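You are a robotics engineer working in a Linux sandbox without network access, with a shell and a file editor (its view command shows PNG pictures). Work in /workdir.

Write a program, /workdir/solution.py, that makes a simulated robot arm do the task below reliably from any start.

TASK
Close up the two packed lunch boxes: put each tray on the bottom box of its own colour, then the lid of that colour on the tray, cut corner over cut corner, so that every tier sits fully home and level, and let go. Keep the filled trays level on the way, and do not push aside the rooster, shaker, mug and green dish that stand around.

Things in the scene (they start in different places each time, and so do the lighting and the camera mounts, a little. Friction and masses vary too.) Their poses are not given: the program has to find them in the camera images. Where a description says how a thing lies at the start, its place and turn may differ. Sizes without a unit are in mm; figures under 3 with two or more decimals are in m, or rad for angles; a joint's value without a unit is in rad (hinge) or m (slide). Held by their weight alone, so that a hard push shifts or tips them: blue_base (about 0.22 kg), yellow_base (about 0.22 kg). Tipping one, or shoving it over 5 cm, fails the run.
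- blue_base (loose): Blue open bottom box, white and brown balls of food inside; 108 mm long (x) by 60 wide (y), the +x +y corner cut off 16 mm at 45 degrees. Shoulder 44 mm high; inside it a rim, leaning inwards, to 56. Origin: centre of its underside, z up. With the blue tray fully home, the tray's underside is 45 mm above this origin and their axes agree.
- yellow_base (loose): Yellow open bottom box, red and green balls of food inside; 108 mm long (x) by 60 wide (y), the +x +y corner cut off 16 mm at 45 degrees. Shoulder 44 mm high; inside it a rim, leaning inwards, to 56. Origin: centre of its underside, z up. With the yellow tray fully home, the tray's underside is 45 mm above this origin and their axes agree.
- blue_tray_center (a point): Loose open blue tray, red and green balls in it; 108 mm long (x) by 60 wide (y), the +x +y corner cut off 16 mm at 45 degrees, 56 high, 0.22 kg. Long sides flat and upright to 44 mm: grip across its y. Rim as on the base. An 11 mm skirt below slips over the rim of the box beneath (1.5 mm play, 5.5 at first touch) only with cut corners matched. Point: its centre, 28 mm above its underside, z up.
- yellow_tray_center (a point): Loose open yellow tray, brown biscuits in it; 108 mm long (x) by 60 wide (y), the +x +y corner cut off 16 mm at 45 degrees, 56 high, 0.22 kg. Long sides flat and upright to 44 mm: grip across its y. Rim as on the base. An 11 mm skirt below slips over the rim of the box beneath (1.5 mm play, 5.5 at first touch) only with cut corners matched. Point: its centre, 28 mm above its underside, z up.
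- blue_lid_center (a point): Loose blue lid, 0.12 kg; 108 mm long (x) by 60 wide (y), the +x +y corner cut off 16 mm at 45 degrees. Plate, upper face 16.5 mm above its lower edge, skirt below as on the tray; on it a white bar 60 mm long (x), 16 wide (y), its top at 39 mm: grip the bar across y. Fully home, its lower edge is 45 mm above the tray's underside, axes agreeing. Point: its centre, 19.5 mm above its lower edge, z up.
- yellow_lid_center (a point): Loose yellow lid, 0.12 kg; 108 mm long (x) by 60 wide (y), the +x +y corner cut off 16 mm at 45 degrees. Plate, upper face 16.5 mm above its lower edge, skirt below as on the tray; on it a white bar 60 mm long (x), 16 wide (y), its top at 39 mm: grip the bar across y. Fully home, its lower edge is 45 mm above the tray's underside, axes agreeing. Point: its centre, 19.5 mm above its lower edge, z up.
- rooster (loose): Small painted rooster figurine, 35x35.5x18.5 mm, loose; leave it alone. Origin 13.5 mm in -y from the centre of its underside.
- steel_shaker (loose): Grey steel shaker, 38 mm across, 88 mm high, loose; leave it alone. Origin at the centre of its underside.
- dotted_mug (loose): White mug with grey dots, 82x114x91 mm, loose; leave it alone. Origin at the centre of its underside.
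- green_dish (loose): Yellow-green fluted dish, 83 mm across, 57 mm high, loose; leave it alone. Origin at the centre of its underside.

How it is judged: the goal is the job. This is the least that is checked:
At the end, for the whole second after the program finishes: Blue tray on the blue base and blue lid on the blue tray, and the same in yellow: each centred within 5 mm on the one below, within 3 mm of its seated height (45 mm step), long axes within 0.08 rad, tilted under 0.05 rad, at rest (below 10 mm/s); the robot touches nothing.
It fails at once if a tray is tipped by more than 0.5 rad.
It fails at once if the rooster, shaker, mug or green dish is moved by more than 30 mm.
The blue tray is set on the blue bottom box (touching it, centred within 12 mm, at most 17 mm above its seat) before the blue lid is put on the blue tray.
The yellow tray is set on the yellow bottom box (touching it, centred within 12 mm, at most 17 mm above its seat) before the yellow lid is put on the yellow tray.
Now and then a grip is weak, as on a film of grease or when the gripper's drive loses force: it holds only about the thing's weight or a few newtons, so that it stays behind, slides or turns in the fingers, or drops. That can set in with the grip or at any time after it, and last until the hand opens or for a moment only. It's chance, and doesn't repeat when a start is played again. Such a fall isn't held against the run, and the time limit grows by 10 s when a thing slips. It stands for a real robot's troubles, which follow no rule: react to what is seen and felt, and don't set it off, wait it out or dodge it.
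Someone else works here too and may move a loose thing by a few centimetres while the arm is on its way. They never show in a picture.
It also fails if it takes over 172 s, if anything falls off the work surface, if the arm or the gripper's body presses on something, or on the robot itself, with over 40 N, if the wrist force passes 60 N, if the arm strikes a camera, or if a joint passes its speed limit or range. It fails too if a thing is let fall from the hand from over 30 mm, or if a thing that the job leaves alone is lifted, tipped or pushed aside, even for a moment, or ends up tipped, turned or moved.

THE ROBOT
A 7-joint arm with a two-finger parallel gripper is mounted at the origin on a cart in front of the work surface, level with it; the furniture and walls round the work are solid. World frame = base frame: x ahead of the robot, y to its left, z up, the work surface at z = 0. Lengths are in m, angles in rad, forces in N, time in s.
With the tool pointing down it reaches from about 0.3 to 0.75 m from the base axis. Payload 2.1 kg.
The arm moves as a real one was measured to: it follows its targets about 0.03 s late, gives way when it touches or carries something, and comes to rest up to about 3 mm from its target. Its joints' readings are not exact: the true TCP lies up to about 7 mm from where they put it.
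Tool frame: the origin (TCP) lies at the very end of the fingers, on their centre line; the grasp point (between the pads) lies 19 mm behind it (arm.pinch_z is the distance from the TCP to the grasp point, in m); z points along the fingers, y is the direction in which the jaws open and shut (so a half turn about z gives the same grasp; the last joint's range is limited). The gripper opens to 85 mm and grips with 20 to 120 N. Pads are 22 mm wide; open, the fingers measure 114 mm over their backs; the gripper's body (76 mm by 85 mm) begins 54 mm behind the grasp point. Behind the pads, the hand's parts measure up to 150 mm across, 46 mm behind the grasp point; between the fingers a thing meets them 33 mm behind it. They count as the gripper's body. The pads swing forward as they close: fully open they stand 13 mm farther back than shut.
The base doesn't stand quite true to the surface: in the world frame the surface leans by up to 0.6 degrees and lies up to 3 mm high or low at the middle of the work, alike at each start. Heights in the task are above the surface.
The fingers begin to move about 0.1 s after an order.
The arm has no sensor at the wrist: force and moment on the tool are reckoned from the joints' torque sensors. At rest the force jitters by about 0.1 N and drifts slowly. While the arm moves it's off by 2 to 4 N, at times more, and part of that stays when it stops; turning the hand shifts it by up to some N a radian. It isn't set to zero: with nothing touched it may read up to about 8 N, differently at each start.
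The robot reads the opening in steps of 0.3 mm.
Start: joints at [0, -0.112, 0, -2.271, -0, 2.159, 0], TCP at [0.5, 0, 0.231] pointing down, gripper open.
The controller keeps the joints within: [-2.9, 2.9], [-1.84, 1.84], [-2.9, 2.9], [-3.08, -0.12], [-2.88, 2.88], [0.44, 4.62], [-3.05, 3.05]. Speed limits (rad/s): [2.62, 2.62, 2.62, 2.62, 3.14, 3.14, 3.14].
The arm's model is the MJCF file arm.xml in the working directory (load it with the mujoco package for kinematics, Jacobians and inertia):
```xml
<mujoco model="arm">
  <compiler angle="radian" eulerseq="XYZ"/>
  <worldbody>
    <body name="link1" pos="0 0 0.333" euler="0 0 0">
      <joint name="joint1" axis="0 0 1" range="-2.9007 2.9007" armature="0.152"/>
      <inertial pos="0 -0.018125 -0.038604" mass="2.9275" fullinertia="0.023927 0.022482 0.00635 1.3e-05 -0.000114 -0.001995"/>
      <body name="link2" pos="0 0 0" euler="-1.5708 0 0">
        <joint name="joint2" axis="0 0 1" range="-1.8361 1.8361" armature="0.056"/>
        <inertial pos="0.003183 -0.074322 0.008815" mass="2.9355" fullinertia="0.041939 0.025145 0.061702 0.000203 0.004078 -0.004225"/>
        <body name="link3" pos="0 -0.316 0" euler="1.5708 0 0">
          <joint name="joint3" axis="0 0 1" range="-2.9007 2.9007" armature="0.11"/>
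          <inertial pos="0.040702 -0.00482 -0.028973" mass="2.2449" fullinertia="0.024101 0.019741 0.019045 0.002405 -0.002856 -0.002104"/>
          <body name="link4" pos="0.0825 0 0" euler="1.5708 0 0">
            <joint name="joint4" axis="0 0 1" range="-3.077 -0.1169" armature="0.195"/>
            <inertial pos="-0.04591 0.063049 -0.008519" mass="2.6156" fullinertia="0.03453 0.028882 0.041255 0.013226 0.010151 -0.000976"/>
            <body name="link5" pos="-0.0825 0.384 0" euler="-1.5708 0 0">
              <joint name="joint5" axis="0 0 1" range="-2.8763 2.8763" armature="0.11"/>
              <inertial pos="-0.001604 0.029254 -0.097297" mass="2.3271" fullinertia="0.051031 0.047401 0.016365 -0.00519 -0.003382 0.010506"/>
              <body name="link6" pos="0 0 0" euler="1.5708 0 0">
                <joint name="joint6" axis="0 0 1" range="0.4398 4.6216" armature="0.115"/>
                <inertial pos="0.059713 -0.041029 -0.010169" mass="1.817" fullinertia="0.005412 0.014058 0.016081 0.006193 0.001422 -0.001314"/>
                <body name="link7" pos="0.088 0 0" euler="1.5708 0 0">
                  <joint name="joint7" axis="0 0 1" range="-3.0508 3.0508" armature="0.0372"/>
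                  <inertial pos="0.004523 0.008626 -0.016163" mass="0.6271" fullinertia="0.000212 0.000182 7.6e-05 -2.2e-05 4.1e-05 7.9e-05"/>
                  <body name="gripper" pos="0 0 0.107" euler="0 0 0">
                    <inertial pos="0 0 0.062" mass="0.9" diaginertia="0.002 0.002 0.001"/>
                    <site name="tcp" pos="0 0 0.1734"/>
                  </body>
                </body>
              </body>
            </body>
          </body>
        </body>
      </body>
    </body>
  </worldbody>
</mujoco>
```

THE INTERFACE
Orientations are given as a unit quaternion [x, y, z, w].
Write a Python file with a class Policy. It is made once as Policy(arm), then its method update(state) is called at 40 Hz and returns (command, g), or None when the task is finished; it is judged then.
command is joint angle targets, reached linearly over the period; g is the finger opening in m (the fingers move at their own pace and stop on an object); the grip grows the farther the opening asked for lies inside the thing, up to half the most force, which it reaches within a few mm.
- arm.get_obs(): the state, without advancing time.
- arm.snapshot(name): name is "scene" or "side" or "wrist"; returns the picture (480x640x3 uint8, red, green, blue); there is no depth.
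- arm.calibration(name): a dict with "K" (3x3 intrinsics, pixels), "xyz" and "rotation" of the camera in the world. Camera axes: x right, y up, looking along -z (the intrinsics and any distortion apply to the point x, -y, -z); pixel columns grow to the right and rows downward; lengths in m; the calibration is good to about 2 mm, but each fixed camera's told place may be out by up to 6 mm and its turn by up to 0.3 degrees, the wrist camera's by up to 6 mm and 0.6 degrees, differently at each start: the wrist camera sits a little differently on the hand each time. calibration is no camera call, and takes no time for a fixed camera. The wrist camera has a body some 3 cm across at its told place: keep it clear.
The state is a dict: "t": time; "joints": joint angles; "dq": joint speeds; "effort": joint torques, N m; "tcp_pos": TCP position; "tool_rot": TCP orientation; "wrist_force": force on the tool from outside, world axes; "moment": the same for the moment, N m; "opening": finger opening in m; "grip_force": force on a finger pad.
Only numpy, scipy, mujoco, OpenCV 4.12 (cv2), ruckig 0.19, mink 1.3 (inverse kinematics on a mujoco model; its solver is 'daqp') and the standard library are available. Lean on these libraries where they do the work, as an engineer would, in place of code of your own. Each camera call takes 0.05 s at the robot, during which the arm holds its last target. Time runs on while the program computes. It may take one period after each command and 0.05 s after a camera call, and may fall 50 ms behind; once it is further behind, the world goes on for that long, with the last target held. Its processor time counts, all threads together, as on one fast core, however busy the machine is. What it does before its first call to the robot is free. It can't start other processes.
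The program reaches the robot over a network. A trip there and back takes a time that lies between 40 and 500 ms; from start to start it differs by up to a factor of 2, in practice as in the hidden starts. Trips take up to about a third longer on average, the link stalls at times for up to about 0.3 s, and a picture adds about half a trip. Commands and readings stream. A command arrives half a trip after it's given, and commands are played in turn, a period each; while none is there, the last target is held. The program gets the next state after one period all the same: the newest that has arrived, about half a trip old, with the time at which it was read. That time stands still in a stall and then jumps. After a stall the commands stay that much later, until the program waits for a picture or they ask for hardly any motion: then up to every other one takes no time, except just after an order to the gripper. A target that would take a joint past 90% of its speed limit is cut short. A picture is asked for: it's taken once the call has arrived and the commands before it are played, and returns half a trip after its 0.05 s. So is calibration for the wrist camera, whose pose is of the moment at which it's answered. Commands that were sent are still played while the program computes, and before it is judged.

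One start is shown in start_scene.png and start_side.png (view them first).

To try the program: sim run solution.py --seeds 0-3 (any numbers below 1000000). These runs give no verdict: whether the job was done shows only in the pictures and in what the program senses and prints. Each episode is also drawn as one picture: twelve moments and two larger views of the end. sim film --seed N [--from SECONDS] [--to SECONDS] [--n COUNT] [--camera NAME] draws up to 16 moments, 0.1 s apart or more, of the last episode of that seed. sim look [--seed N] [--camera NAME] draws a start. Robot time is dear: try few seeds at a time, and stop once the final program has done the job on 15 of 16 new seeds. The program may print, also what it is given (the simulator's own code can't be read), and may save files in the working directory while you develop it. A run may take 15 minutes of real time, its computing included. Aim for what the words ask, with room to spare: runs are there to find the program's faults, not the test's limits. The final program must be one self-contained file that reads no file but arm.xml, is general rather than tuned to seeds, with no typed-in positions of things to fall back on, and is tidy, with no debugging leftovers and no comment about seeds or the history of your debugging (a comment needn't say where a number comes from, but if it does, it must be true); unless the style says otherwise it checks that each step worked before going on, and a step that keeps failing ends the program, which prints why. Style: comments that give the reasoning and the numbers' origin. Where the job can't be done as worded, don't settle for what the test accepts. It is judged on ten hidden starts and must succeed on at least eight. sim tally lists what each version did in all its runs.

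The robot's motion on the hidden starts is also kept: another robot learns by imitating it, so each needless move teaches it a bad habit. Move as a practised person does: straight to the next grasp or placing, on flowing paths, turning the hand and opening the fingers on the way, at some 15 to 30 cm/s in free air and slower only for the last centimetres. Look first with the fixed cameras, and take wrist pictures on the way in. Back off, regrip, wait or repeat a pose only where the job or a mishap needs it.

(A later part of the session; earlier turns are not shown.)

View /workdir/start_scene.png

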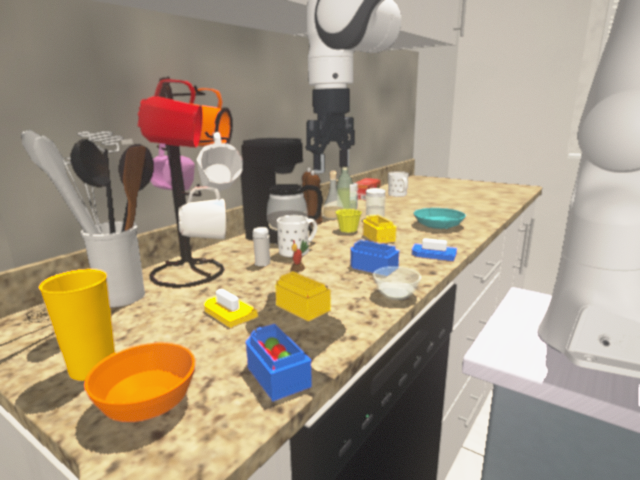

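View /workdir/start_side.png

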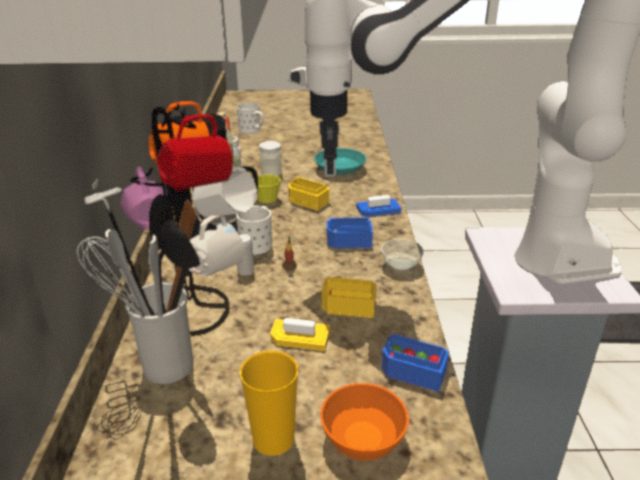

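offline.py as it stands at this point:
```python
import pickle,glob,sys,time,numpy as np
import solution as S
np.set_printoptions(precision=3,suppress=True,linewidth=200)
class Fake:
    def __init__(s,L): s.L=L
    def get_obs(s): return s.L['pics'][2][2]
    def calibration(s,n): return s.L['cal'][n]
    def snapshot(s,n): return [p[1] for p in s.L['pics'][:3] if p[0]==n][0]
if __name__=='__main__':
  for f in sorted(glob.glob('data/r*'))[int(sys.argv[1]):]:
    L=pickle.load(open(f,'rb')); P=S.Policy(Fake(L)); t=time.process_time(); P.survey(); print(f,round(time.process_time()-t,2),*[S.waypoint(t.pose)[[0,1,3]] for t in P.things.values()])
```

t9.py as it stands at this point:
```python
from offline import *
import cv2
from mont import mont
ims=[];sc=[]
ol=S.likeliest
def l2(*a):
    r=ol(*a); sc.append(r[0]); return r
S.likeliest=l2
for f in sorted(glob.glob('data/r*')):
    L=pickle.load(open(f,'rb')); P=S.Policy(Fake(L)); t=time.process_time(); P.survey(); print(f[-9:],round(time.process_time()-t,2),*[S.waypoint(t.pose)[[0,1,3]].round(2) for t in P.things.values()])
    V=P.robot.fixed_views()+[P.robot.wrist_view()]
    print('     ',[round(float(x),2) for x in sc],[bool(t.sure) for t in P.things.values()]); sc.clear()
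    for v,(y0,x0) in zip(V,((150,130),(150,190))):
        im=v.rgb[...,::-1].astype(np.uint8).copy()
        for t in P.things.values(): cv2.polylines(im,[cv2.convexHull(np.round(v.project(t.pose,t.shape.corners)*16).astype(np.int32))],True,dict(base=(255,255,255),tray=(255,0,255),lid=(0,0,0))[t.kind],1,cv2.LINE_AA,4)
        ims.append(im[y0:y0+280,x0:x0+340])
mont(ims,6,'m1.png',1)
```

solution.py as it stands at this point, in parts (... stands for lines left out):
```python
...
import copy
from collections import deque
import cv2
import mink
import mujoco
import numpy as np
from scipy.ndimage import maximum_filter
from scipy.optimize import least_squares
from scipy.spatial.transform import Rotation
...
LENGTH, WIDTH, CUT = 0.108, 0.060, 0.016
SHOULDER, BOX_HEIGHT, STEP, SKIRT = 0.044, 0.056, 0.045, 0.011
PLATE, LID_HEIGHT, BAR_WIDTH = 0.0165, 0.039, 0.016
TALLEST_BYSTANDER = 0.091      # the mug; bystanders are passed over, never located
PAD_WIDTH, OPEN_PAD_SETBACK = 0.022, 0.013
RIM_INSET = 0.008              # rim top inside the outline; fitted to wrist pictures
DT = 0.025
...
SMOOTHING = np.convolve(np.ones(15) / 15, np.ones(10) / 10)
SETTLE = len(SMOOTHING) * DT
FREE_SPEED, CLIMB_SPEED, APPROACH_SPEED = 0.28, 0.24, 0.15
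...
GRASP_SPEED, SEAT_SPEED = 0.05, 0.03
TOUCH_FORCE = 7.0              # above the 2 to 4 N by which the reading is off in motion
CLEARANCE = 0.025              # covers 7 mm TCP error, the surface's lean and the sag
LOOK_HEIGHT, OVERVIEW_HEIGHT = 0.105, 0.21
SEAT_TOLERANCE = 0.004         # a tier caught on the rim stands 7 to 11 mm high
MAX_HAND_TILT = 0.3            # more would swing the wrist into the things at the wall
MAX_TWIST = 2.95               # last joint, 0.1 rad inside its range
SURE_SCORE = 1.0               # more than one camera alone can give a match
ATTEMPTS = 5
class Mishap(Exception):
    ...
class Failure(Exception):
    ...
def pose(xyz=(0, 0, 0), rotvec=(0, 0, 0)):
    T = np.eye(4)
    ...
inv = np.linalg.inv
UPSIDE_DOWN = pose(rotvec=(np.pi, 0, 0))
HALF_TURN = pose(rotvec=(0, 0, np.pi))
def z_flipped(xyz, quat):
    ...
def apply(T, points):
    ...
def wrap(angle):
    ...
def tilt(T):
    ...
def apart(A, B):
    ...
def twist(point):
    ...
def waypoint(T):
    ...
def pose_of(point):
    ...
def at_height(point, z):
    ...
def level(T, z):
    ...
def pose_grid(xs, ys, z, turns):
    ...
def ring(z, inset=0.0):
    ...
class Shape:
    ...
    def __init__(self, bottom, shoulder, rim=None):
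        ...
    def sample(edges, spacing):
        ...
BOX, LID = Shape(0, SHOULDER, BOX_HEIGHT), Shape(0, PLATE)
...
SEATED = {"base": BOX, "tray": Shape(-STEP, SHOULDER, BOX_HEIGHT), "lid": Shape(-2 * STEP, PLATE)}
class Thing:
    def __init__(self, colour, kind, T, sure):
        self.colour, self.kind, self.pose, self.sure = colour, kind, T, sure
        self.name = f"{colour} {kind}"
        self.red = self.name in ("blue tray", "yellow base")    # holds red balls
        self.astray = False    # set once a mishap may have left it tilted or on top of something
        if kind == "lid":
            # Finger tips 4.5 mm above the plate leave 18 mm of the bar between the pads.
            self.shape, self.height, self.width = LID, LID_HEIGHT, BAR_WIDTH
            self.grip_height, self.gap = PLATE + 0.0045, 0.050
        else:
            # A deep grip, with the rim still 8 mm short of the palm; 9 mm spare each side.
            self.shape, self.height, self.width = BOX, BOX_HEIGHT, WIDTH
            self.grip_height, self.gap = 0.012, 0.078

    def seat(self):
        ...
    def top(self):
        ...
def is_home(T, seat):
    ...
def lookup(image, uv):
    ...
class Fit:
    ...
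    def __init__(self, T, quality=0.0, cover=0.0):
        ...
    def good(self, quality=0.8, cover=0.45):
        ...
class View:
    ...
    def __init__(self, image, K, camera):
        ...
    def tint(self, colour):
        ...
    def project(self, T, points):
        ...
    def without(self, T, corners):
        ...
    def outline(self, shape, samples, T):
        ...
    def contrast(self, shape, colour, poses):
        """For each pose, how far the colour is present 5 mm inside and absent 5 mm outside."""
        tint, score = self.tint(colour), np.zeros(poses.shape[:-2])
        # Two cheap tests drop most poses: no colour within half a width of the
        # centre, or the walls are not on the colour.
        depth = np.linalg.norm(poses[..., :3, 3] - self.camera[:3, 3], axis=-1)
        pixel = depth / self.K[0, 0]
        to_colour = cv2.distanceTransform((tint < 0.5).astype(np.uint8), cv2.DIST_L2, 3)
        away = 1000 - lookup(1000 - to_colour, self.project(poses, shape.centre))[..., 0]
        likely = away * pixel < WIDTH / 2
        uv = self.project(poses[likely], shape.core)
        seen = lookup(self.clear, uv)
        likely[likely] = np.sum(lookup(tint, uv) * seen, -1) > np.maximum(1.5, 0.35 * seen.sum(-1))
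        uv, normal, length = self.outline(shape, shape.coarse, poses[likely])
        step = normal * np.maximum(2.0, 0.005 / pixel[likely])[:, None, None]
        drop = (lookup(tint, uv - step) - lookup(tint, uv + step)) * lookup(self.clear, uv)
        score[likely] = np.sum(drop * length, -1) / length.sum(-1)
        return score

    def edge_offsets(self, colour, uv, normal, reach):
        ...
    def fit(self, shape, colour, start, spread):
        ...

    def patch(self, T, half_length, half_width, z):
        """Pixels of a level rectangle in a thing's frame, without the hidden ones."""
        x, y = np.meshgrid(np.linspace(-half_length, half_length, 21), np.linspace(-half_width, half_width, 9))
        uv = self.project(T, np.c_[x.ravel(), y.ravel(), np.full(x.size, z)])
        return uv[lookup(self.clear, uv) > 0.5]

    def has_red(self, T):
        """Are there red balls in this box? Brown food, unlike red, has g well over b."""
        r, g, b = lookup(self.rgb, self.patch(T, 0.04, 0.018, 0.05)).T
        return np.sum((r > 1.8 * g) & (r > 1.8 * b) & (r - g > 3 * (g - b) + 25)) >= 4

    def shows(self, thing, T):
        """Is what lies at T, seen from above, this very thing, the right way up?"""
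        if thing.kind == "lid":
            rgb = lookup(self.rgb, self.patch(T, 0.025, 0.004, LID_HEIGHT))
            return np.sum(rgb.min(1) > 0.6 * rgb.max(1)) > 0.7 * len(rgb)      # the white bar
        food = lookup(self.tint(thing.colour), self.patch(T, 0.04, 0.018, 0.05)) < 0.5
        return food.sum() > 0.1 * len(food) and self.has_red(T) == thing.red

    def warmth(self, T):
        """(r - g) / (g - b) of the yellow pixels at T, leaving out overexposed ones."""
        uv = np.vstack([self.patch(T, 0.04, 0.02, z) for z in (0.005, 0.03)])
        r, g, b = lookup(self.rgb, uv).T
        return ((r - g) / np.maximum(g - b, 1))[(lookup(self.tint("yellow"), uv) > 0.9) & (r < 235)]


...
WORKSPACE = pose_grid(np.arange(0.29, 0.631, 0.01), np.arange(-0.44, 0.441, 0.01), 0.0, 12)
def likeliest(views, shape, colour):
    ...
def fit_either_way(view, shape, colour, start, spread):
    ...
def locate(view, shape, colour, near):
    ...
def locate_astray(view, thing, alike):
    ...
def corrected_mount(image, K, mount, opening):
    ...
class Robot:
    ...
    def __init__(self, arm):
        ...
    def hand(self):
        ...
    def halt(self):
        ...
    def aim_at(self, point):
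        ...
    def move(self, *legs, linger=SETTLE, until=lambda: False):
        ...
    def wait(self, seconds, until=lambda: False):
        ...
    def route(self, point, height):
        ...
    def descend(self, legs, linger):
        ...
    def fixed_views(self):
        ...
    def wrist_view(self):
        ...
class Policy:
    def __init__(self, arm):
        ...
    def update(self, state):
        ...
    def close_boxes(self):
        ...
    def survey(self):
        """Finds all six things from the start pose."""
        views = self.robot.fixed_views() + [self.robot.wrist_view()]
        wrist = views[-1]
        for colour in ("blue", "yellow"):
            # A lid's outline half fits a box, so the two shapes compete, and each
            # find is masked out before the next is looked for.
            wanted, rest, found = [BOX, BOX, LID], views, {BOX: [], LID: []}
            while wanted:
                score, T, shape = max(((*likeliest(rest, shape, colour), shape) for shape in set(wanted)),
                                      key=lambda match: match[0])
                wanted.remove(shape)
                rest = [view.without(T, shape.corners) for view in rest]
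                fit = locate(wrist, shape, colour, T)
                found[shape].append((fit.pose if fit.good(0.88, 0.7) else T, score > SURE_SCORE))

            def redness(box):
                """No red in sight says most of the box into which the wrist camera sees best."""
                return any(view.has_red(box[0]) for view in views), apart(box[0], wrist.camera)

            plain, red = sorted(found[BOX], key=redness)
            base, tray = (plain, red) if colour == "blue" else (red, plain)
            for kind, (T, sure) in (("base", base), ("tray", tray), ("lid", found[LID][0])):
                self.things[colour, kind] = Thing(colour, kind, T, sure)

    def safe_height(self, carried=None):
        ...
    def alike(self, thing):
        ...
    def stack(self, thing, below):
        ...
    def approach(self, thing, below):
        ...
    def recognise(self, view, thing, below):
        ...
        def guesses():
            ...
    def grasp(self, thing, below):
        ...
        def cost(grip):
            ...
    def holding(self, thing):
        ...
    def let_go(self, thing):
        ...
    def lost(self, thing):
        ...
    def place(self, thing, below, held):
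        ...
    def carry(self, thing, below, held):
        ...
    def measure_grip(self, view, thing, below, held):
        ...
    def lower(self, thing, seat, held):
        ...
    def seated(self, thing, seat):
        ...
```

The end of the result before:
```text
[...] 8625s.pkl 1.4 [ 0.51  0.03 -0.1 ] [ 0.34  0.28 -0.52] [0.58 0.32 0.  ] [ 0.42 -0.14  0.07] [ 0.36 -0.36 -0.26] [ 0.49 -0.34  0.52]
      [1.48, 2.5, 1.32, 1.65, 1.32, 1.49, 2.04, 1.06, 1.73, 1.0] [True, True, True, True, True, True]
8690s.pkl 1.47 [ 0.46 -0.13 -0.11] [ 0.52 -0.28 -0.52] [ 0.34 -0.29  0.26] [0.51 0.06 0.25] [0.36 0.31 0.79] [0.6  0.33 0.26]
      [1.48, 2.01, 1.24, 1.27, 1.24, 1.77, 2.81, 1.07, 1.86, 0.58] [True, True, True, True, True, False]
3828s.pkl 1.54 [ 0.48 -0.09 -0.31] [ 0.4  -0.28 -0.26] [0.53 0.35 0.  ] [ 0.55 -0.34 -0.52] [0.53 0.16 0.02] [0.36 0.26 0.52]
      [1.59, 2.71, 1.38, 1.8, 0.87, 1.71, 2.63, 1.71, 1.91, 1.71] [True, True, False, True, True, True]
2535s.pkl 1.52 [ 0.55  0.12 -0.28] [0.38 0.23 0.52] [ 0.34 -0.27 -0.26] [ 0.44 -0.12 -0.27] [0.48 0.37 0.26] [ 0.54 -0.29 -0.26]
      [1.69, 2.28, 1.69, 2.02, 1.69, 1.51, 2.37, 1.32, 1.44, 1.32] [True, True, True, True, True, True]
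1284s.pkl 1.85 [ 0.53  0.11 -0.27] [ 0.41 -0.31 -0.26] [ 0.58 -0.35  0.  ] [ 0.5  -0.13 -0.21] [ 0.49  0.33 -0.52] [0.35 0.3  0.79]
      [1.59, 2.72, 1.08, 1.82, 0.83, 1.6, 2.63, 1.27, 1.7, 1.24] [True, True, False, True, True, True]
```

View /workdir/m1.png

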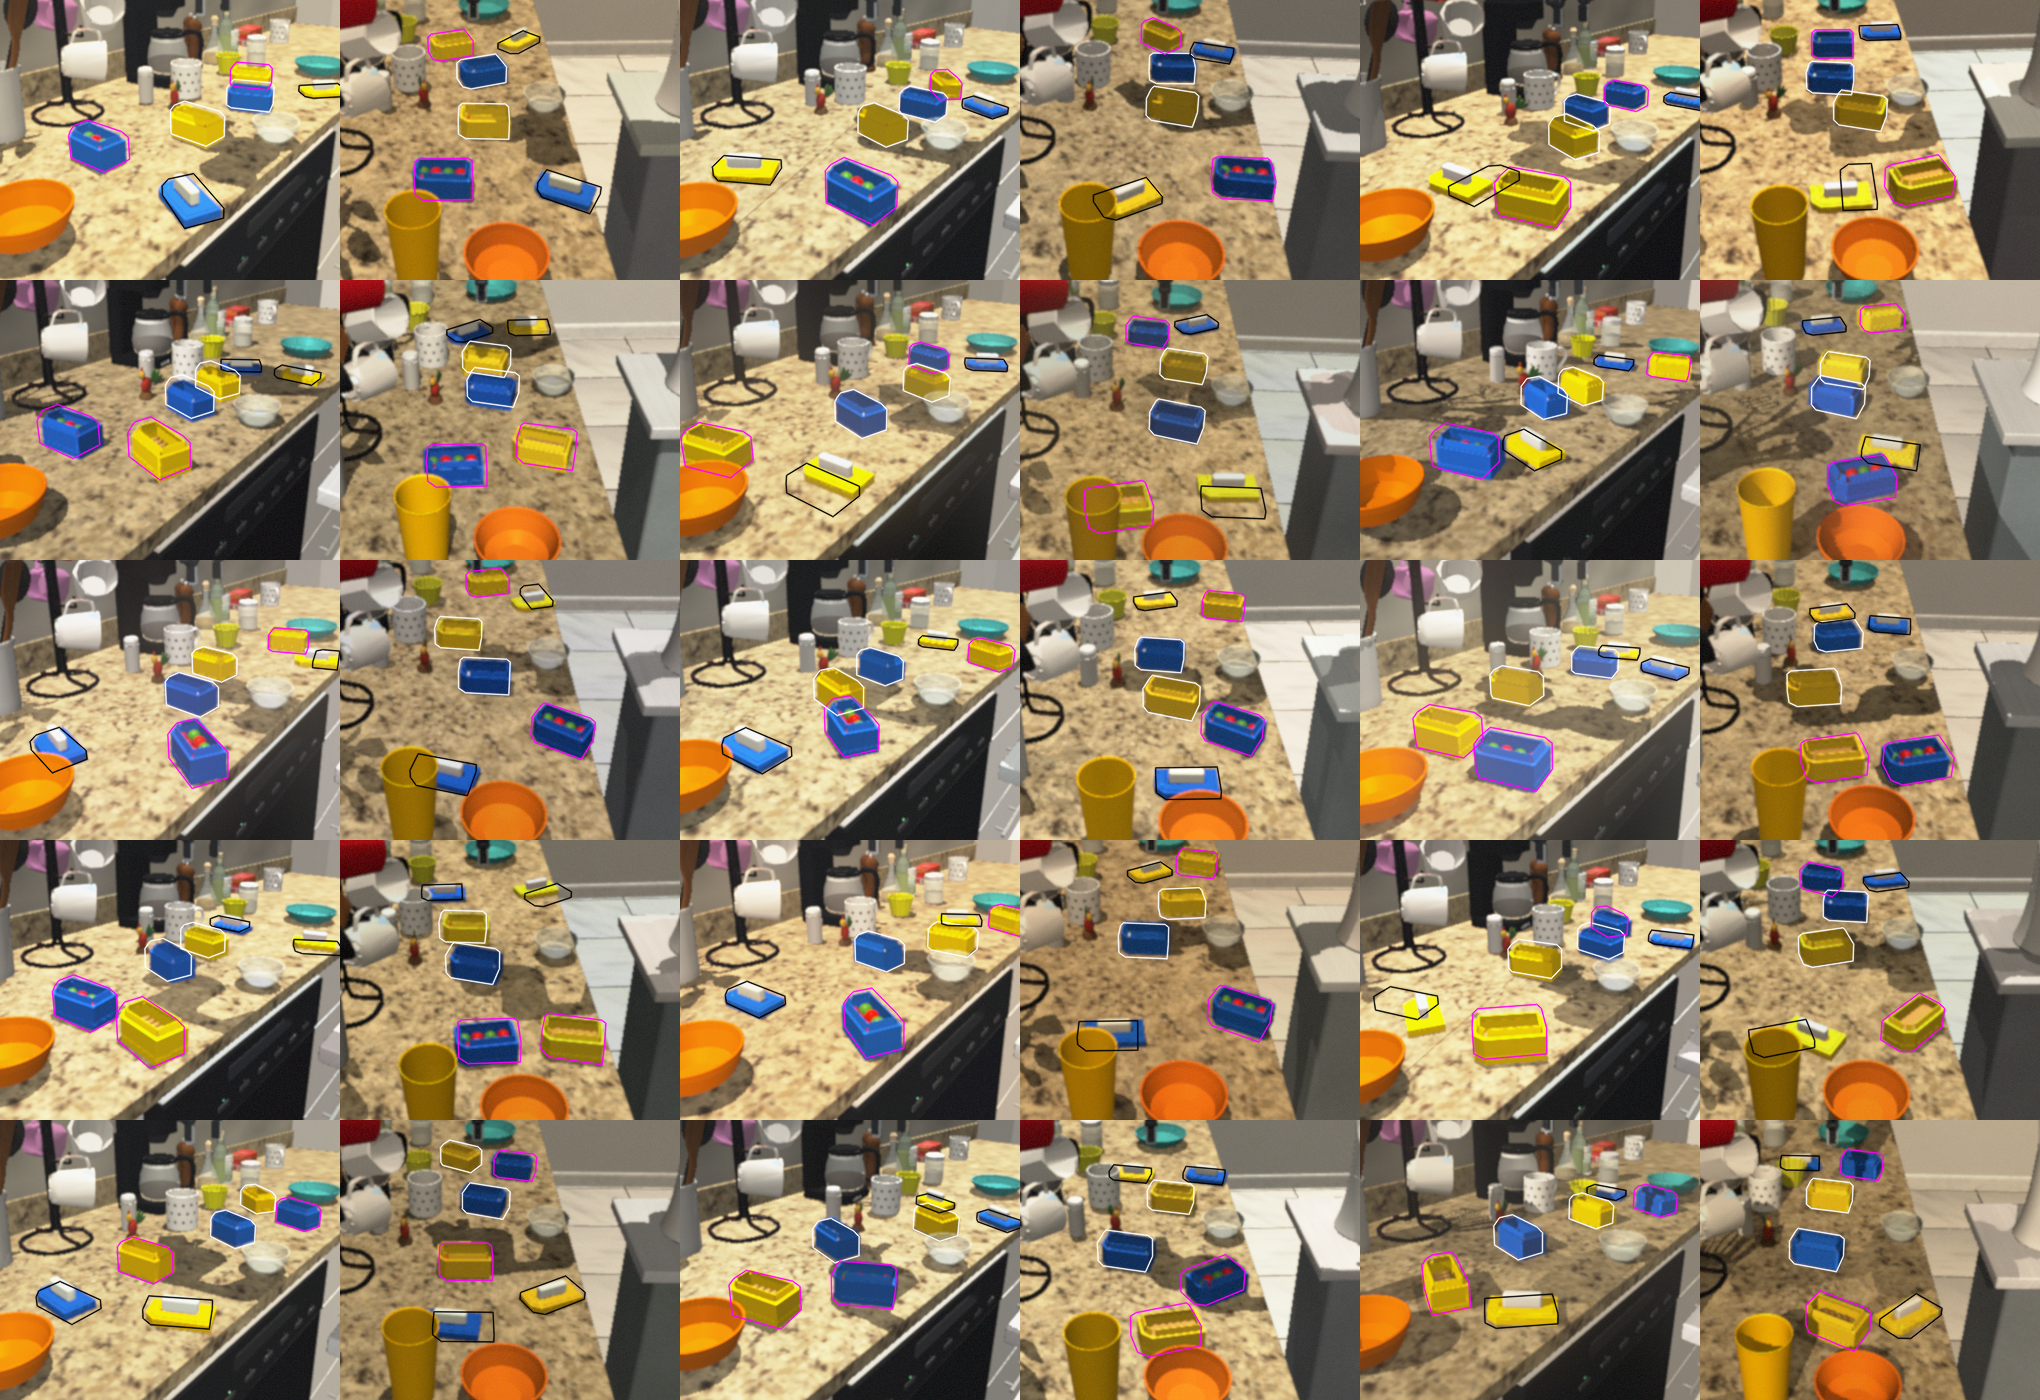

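```bash
cd /workdir; cat > ed.py <<'E'
s=open('solution.py').read()
def rep(a,b,new):
    global s
    i=s.index(a); j=s.index(b,i); s=s[:i]+new+s[j:]
def sub(a,b,n=1):
    global s
    assert s.count(a)==n,(a,s.count(a)); s=s.replace(a,b)
def save(): open('solution.py','w').write(s)
E
python - <<'E'
from ed import *
import ed
rep('    def has_red(','    def shows','''    def has_red_or_green(self, T):
        """Looks into a box. Brown food, unlike red, has g well over b."""
        r, g, b = lookup(self.rgb, self.patch(T, 0.04, 0.018, 0.05)).T
        red = (r > 1.8 * g) & (r > 1.8 * b) & (r - g > 3 * (g - b) + 25)
        return np.sum(red | (g > 1.2 * np.maximum(r, b) + 5)) >= 5

''')
sub('self.has_red(T) == thing.red','self.has_red_or_green(T) == thing.colourful')
sub('self.red = self.name in ("blue tray", "yellow base")    # holds red balls','self.colourful = self.name in ("blue tray", "yellow base")    # holds red and green balls')
rep('            def redness','            for kind, (T, sure)','''            def colourfulness(box):
                """Seeing no red or green says most of the box the wrist camera sees best into."""
                return any(view.has_red_or_green(box[0]) for view in views), apart(box[0], wrist.camera)

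            plain, colourful = sorted(found[BOX], key=colourfulness)
            base, tray = (plain, colourful) if colour == "blue" else (colourful, plain)
''')
sub('(r < 235)','(r < 165)')
sub('leaving out overexposed ones','leaving out sunlit ones, whose red clips')
rep('        depth = np.linalg.norm(poses','        uv = self.project(poses[likely]','''        centres = poses[..., :3, 3] + poses[..., :3, 2] * shape.centre[0, 2]
        pixel = np.linalg.norm(centres - self.camera[:3, 3], axis=-1) / self.K[0, 0]
        to_colour = cv2.distanceTransform((tint * self.clear < 0.5).astype(np.uint8), cv2.DIST_L2, 3)
        uv = self.project(np.eye(4), centres.reshape(-1, 3)).reshape(*pixel.shape, 2)
        likely = (1000 - lookup(1000 - to_colour, uv)) * pixel < WIDTH / 2    # 1000 outside the picture
''')
save()
E
python t9.py; python - <<'E'
from offline import *
import cProfile,pstats
L=pickle.load(open(sorted(glob.glob('data/r*'))[3],'rb')); P=S.Policy(Fake(L))
cProfile.run('P.survey()','/tmp/p'); pstats.Stats('/tmp/p').sort_stats('tottime').print_stats(10)
E
```

```text
85440.pkl 1.86 [ 0.47 -0.12  0.32] [0.56 0.29 0.  ] [ 0.33  0.31 -0.52] [ 0.48  0.1  -0.05] [ 0.55 -0.26  0.3 ] [ 0.36 -0.31  0.79]
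      [1.59, 2.52, 1.59, 1.93, 1.28, 1.32, 2.04, 1.32, 1.16, 1.16] [True, True, True, True, True, True]
46562.pkl 1.42 [ 0.47 -0.12  0.06] [ 0.34  0.29 -0.  ] [ 0.36 -0.24 -0.26] [ 0.47  0.05 -0.23] [ 0.5  -0.3  -0.79] [0.55 0.34 0.52]
      [1.73, 2.59, 1.72, 1.7, 1.7, 1.63, 2.9, 1.21, 1.89, 1.21] [True, True, True, True, True, True]
37413.pkl 1.49 [ 0.51 -0.06 -0.16] [ 0.49 -0.24 -0.06] [ 0.36 -0.33 -0.  ] [ 0.45  0.08 -0.32] [0.36 0.32 0.26] [0.5  0.34 0.  ]
      [1.52, 2.26, 1.41, 2.11, 1.41, 1.7, 2.88, 1.28, 1.62, 1.28] [True, True, True, True, True, True]
30491.pkl 1.4 [ 0.48  0.05 -0.28] [ 0.56  0.31 -0.  ] [ 0.53 -0.26  0.58] [ 0.49 -0.08 -0.32] [ 0.39  0.26 -0.26] [ 0.37 -0.27 -0.  ]
      [1.7, 2.37, 1.7, 1.81, 1.7, 1.33, 1.88, 1.33, 1.88, 1.33] [True, True, True, True, True, True]
5943s.pkl 1.43 [ 0.47  0.14 -0.28] [ 0.54 -0.27 -0.26] [ 0.4  -0.36  0.52] [ 0.45 -0.09 -0.23] [0.57 0.4  0.26] [0.37 0.32 0.  ]
      [1.55, 2.57, 1.44, 1.81, 1.44, 1.49, 2.56, 1.4, 1.19, 1.19] [True, True, True, True, True, True]
1009s.pkl 1.38 [ 0.5   0.07 -0.33] [0.46 0.33 0.26] [ 0.54 -0.31  0.26] [ 0.49 -0.05 -0.26] [ 0.38 -0.33  0.26] [ 0.4   0.24 -0.21]
      [1.92, 2.61, 1.92, 1.77, 1.77, 1.84, 2.34, 1.84, 1.71, 1.71] [True, True, True, True, True, True]
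7775s.pkl 1.41 [ 0.48  0.1  -0.08] [ 0.34  0.28 -0.52] [ 0.56  0.38 -0.26] [ 0.54 -0.08 -0.12] [ 0.46 -0.36  0.26] [ 0.34 -0.27  0.26]
      [1.5, 2.7, 1.49, 1.75, 0.78, 1.6, 2.56, 1.6, 1.77, 1.57] [True, True, False, True, True, True]
1065s.pkl 1.48 [ 0.51 -0.03 -0.17] [ 0.38  0.24 -0.52] [0.47 0.37 0.  ] [ 0.49  0.14 -0.35] [ 0.33 -0.28 -0.26] [ 0.51 -0.35  0.26]
      [1.53, 2.47, 1.53, 2.08, 1.09, 1.6, 2.24, 1.6, 1.8, 1.6] [True, True, True, True, True, True]
0470s.pkl 1.47 [ 0.51 -0.12  0.25] [0.37 0.34 0.26] [ 0.37 -0.22 -0.12] [0.56 0.12 0.15] [0.52 0.34 0.26] [ 0.52 -0.27  0.34]
      [1.85, 2.5, 1.85, 1.68, 1.68, 1.64, 2.42, 1.64, 1.62, 1.62] [True, True, True, True, True, True]
1031s.pkl 1.26 [ 0.52  0.08 -0.31] [0.5  0.33 0.  ] [ 0.59 -0.28  0.  ] [ 0.54 -0.07 -0.11] [ 0.35  0.33 -0.26] [ 0.34 -0.28  0.26]
      [1.57, 2.42, 1.57, 1.67, 1.57, 1.53, 2.53, 1.53, 1.78, 1.53] [True, True, True, True, True, True]
8625s.pkl 1.39 [ 0.51  0.03 -0.1 ] [ 0.34  0.28 -0.52] [0.58 0.32 0.  ] [ 0.42 -0.14  0.07] [ 0.36 -0.36 -0.26] [ 0.49 -0.34  0.52]
      [1.49, 2.53, 1.33, 1.67, 1.33, 1.49, 2.07, 1.06, 1.73, 1.0] [True, True, True, True, True, True]
8690s.pkl 1.42 [ 0.46 -0.13 -0.11] [ 0.52 -0.28 -0.52] [ 0.34 -0.29  0.26] [0.51 0.06 0.25] [0.36 0.31 0.79] [ 0.54  0.33 -0.52]
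      [1.48, 2.03, 1.24, 1.28, 1.24, 1.77, 2.81, 1.38, 1.86, 1.38] [True, True, True, True, True, True]
3828s.pkl 1.46 [ 0.48 -0.09 -0.31] [ 0.4  -0.28 -0.26] [0.53 0.35 0.  ] [0.53 0.16 0.02] [ 0.55 -0.34 -0.52] [0.36 0.26 0.52]
      [1.6, 2.73, 1.38, 1.8, 0.88, 1.72, 2.69, 1.72, 1.91, 1.72] [True, True, False, True, True, True]
2535s.pkl 1.34 [ 0.55  0.12 -0.28] [0.38 0.23 0.52] [ 0.34 -0.27 -0.26] [ 0.44 -0.12 -0.27] [0.48 0.37 0.26] [ 0.54 -0.29 -0.26]
      [1.69, 2.29, 1.69, 2.07, 1.69, 1.51, 2.38, 1.32, 1.45, 1.32] [True, True, True, True, True, True]
1284s.pkl 1.48 [ 0.53  0.11 -0.27] [ 0.41 -0.31 -0.26] [ 0.58 -0.35  0.  ] [ 0.5  -0.13 -0.21] [ 0.49  0.33 -0.52] [0.35 0.3  0.79]
      [1.6, 2.73, 1.08, 1.82, 0.83, 1.59, 2.64, 1.28, 1.71, 1.24] [True, True, False, True, True, True]
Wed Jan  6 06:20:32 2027    /tmp/p

         102930 function calls (102838 primitive calls) in 1.538 seconds

   Ordered by: internal time
   List reduced from 361 to 10 due to restriction <10>

   ncalls  tottime  percall  cumtime  percall filename:lineno(function)
      647    0.324    0.001    0.584    0.001 /workdir/solution.py:232(project)
      773    0.234    0.000    0.237    0.000 /workdir/solution.py:78(apply)
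      126    0.194    0.002    0.677    0.005 /workdir/solution.py:245(outline)
      716    0.133    0.000    0.133    0.000 {remap}
       36    0.132    0.004    1.318    0.037 /workdir/solution.py:257(contrast)
     1903    0.122    0.000    0.122    0.000 {method 'reduce' of 'numpy.ufunc' objects}
       36    0.066    0.002    0.066    0.002 {distanceTransform}
     2803    0.031    0.000    0.031    0.000 {method 'astype' of 'numpy.ndarray' objects}
```

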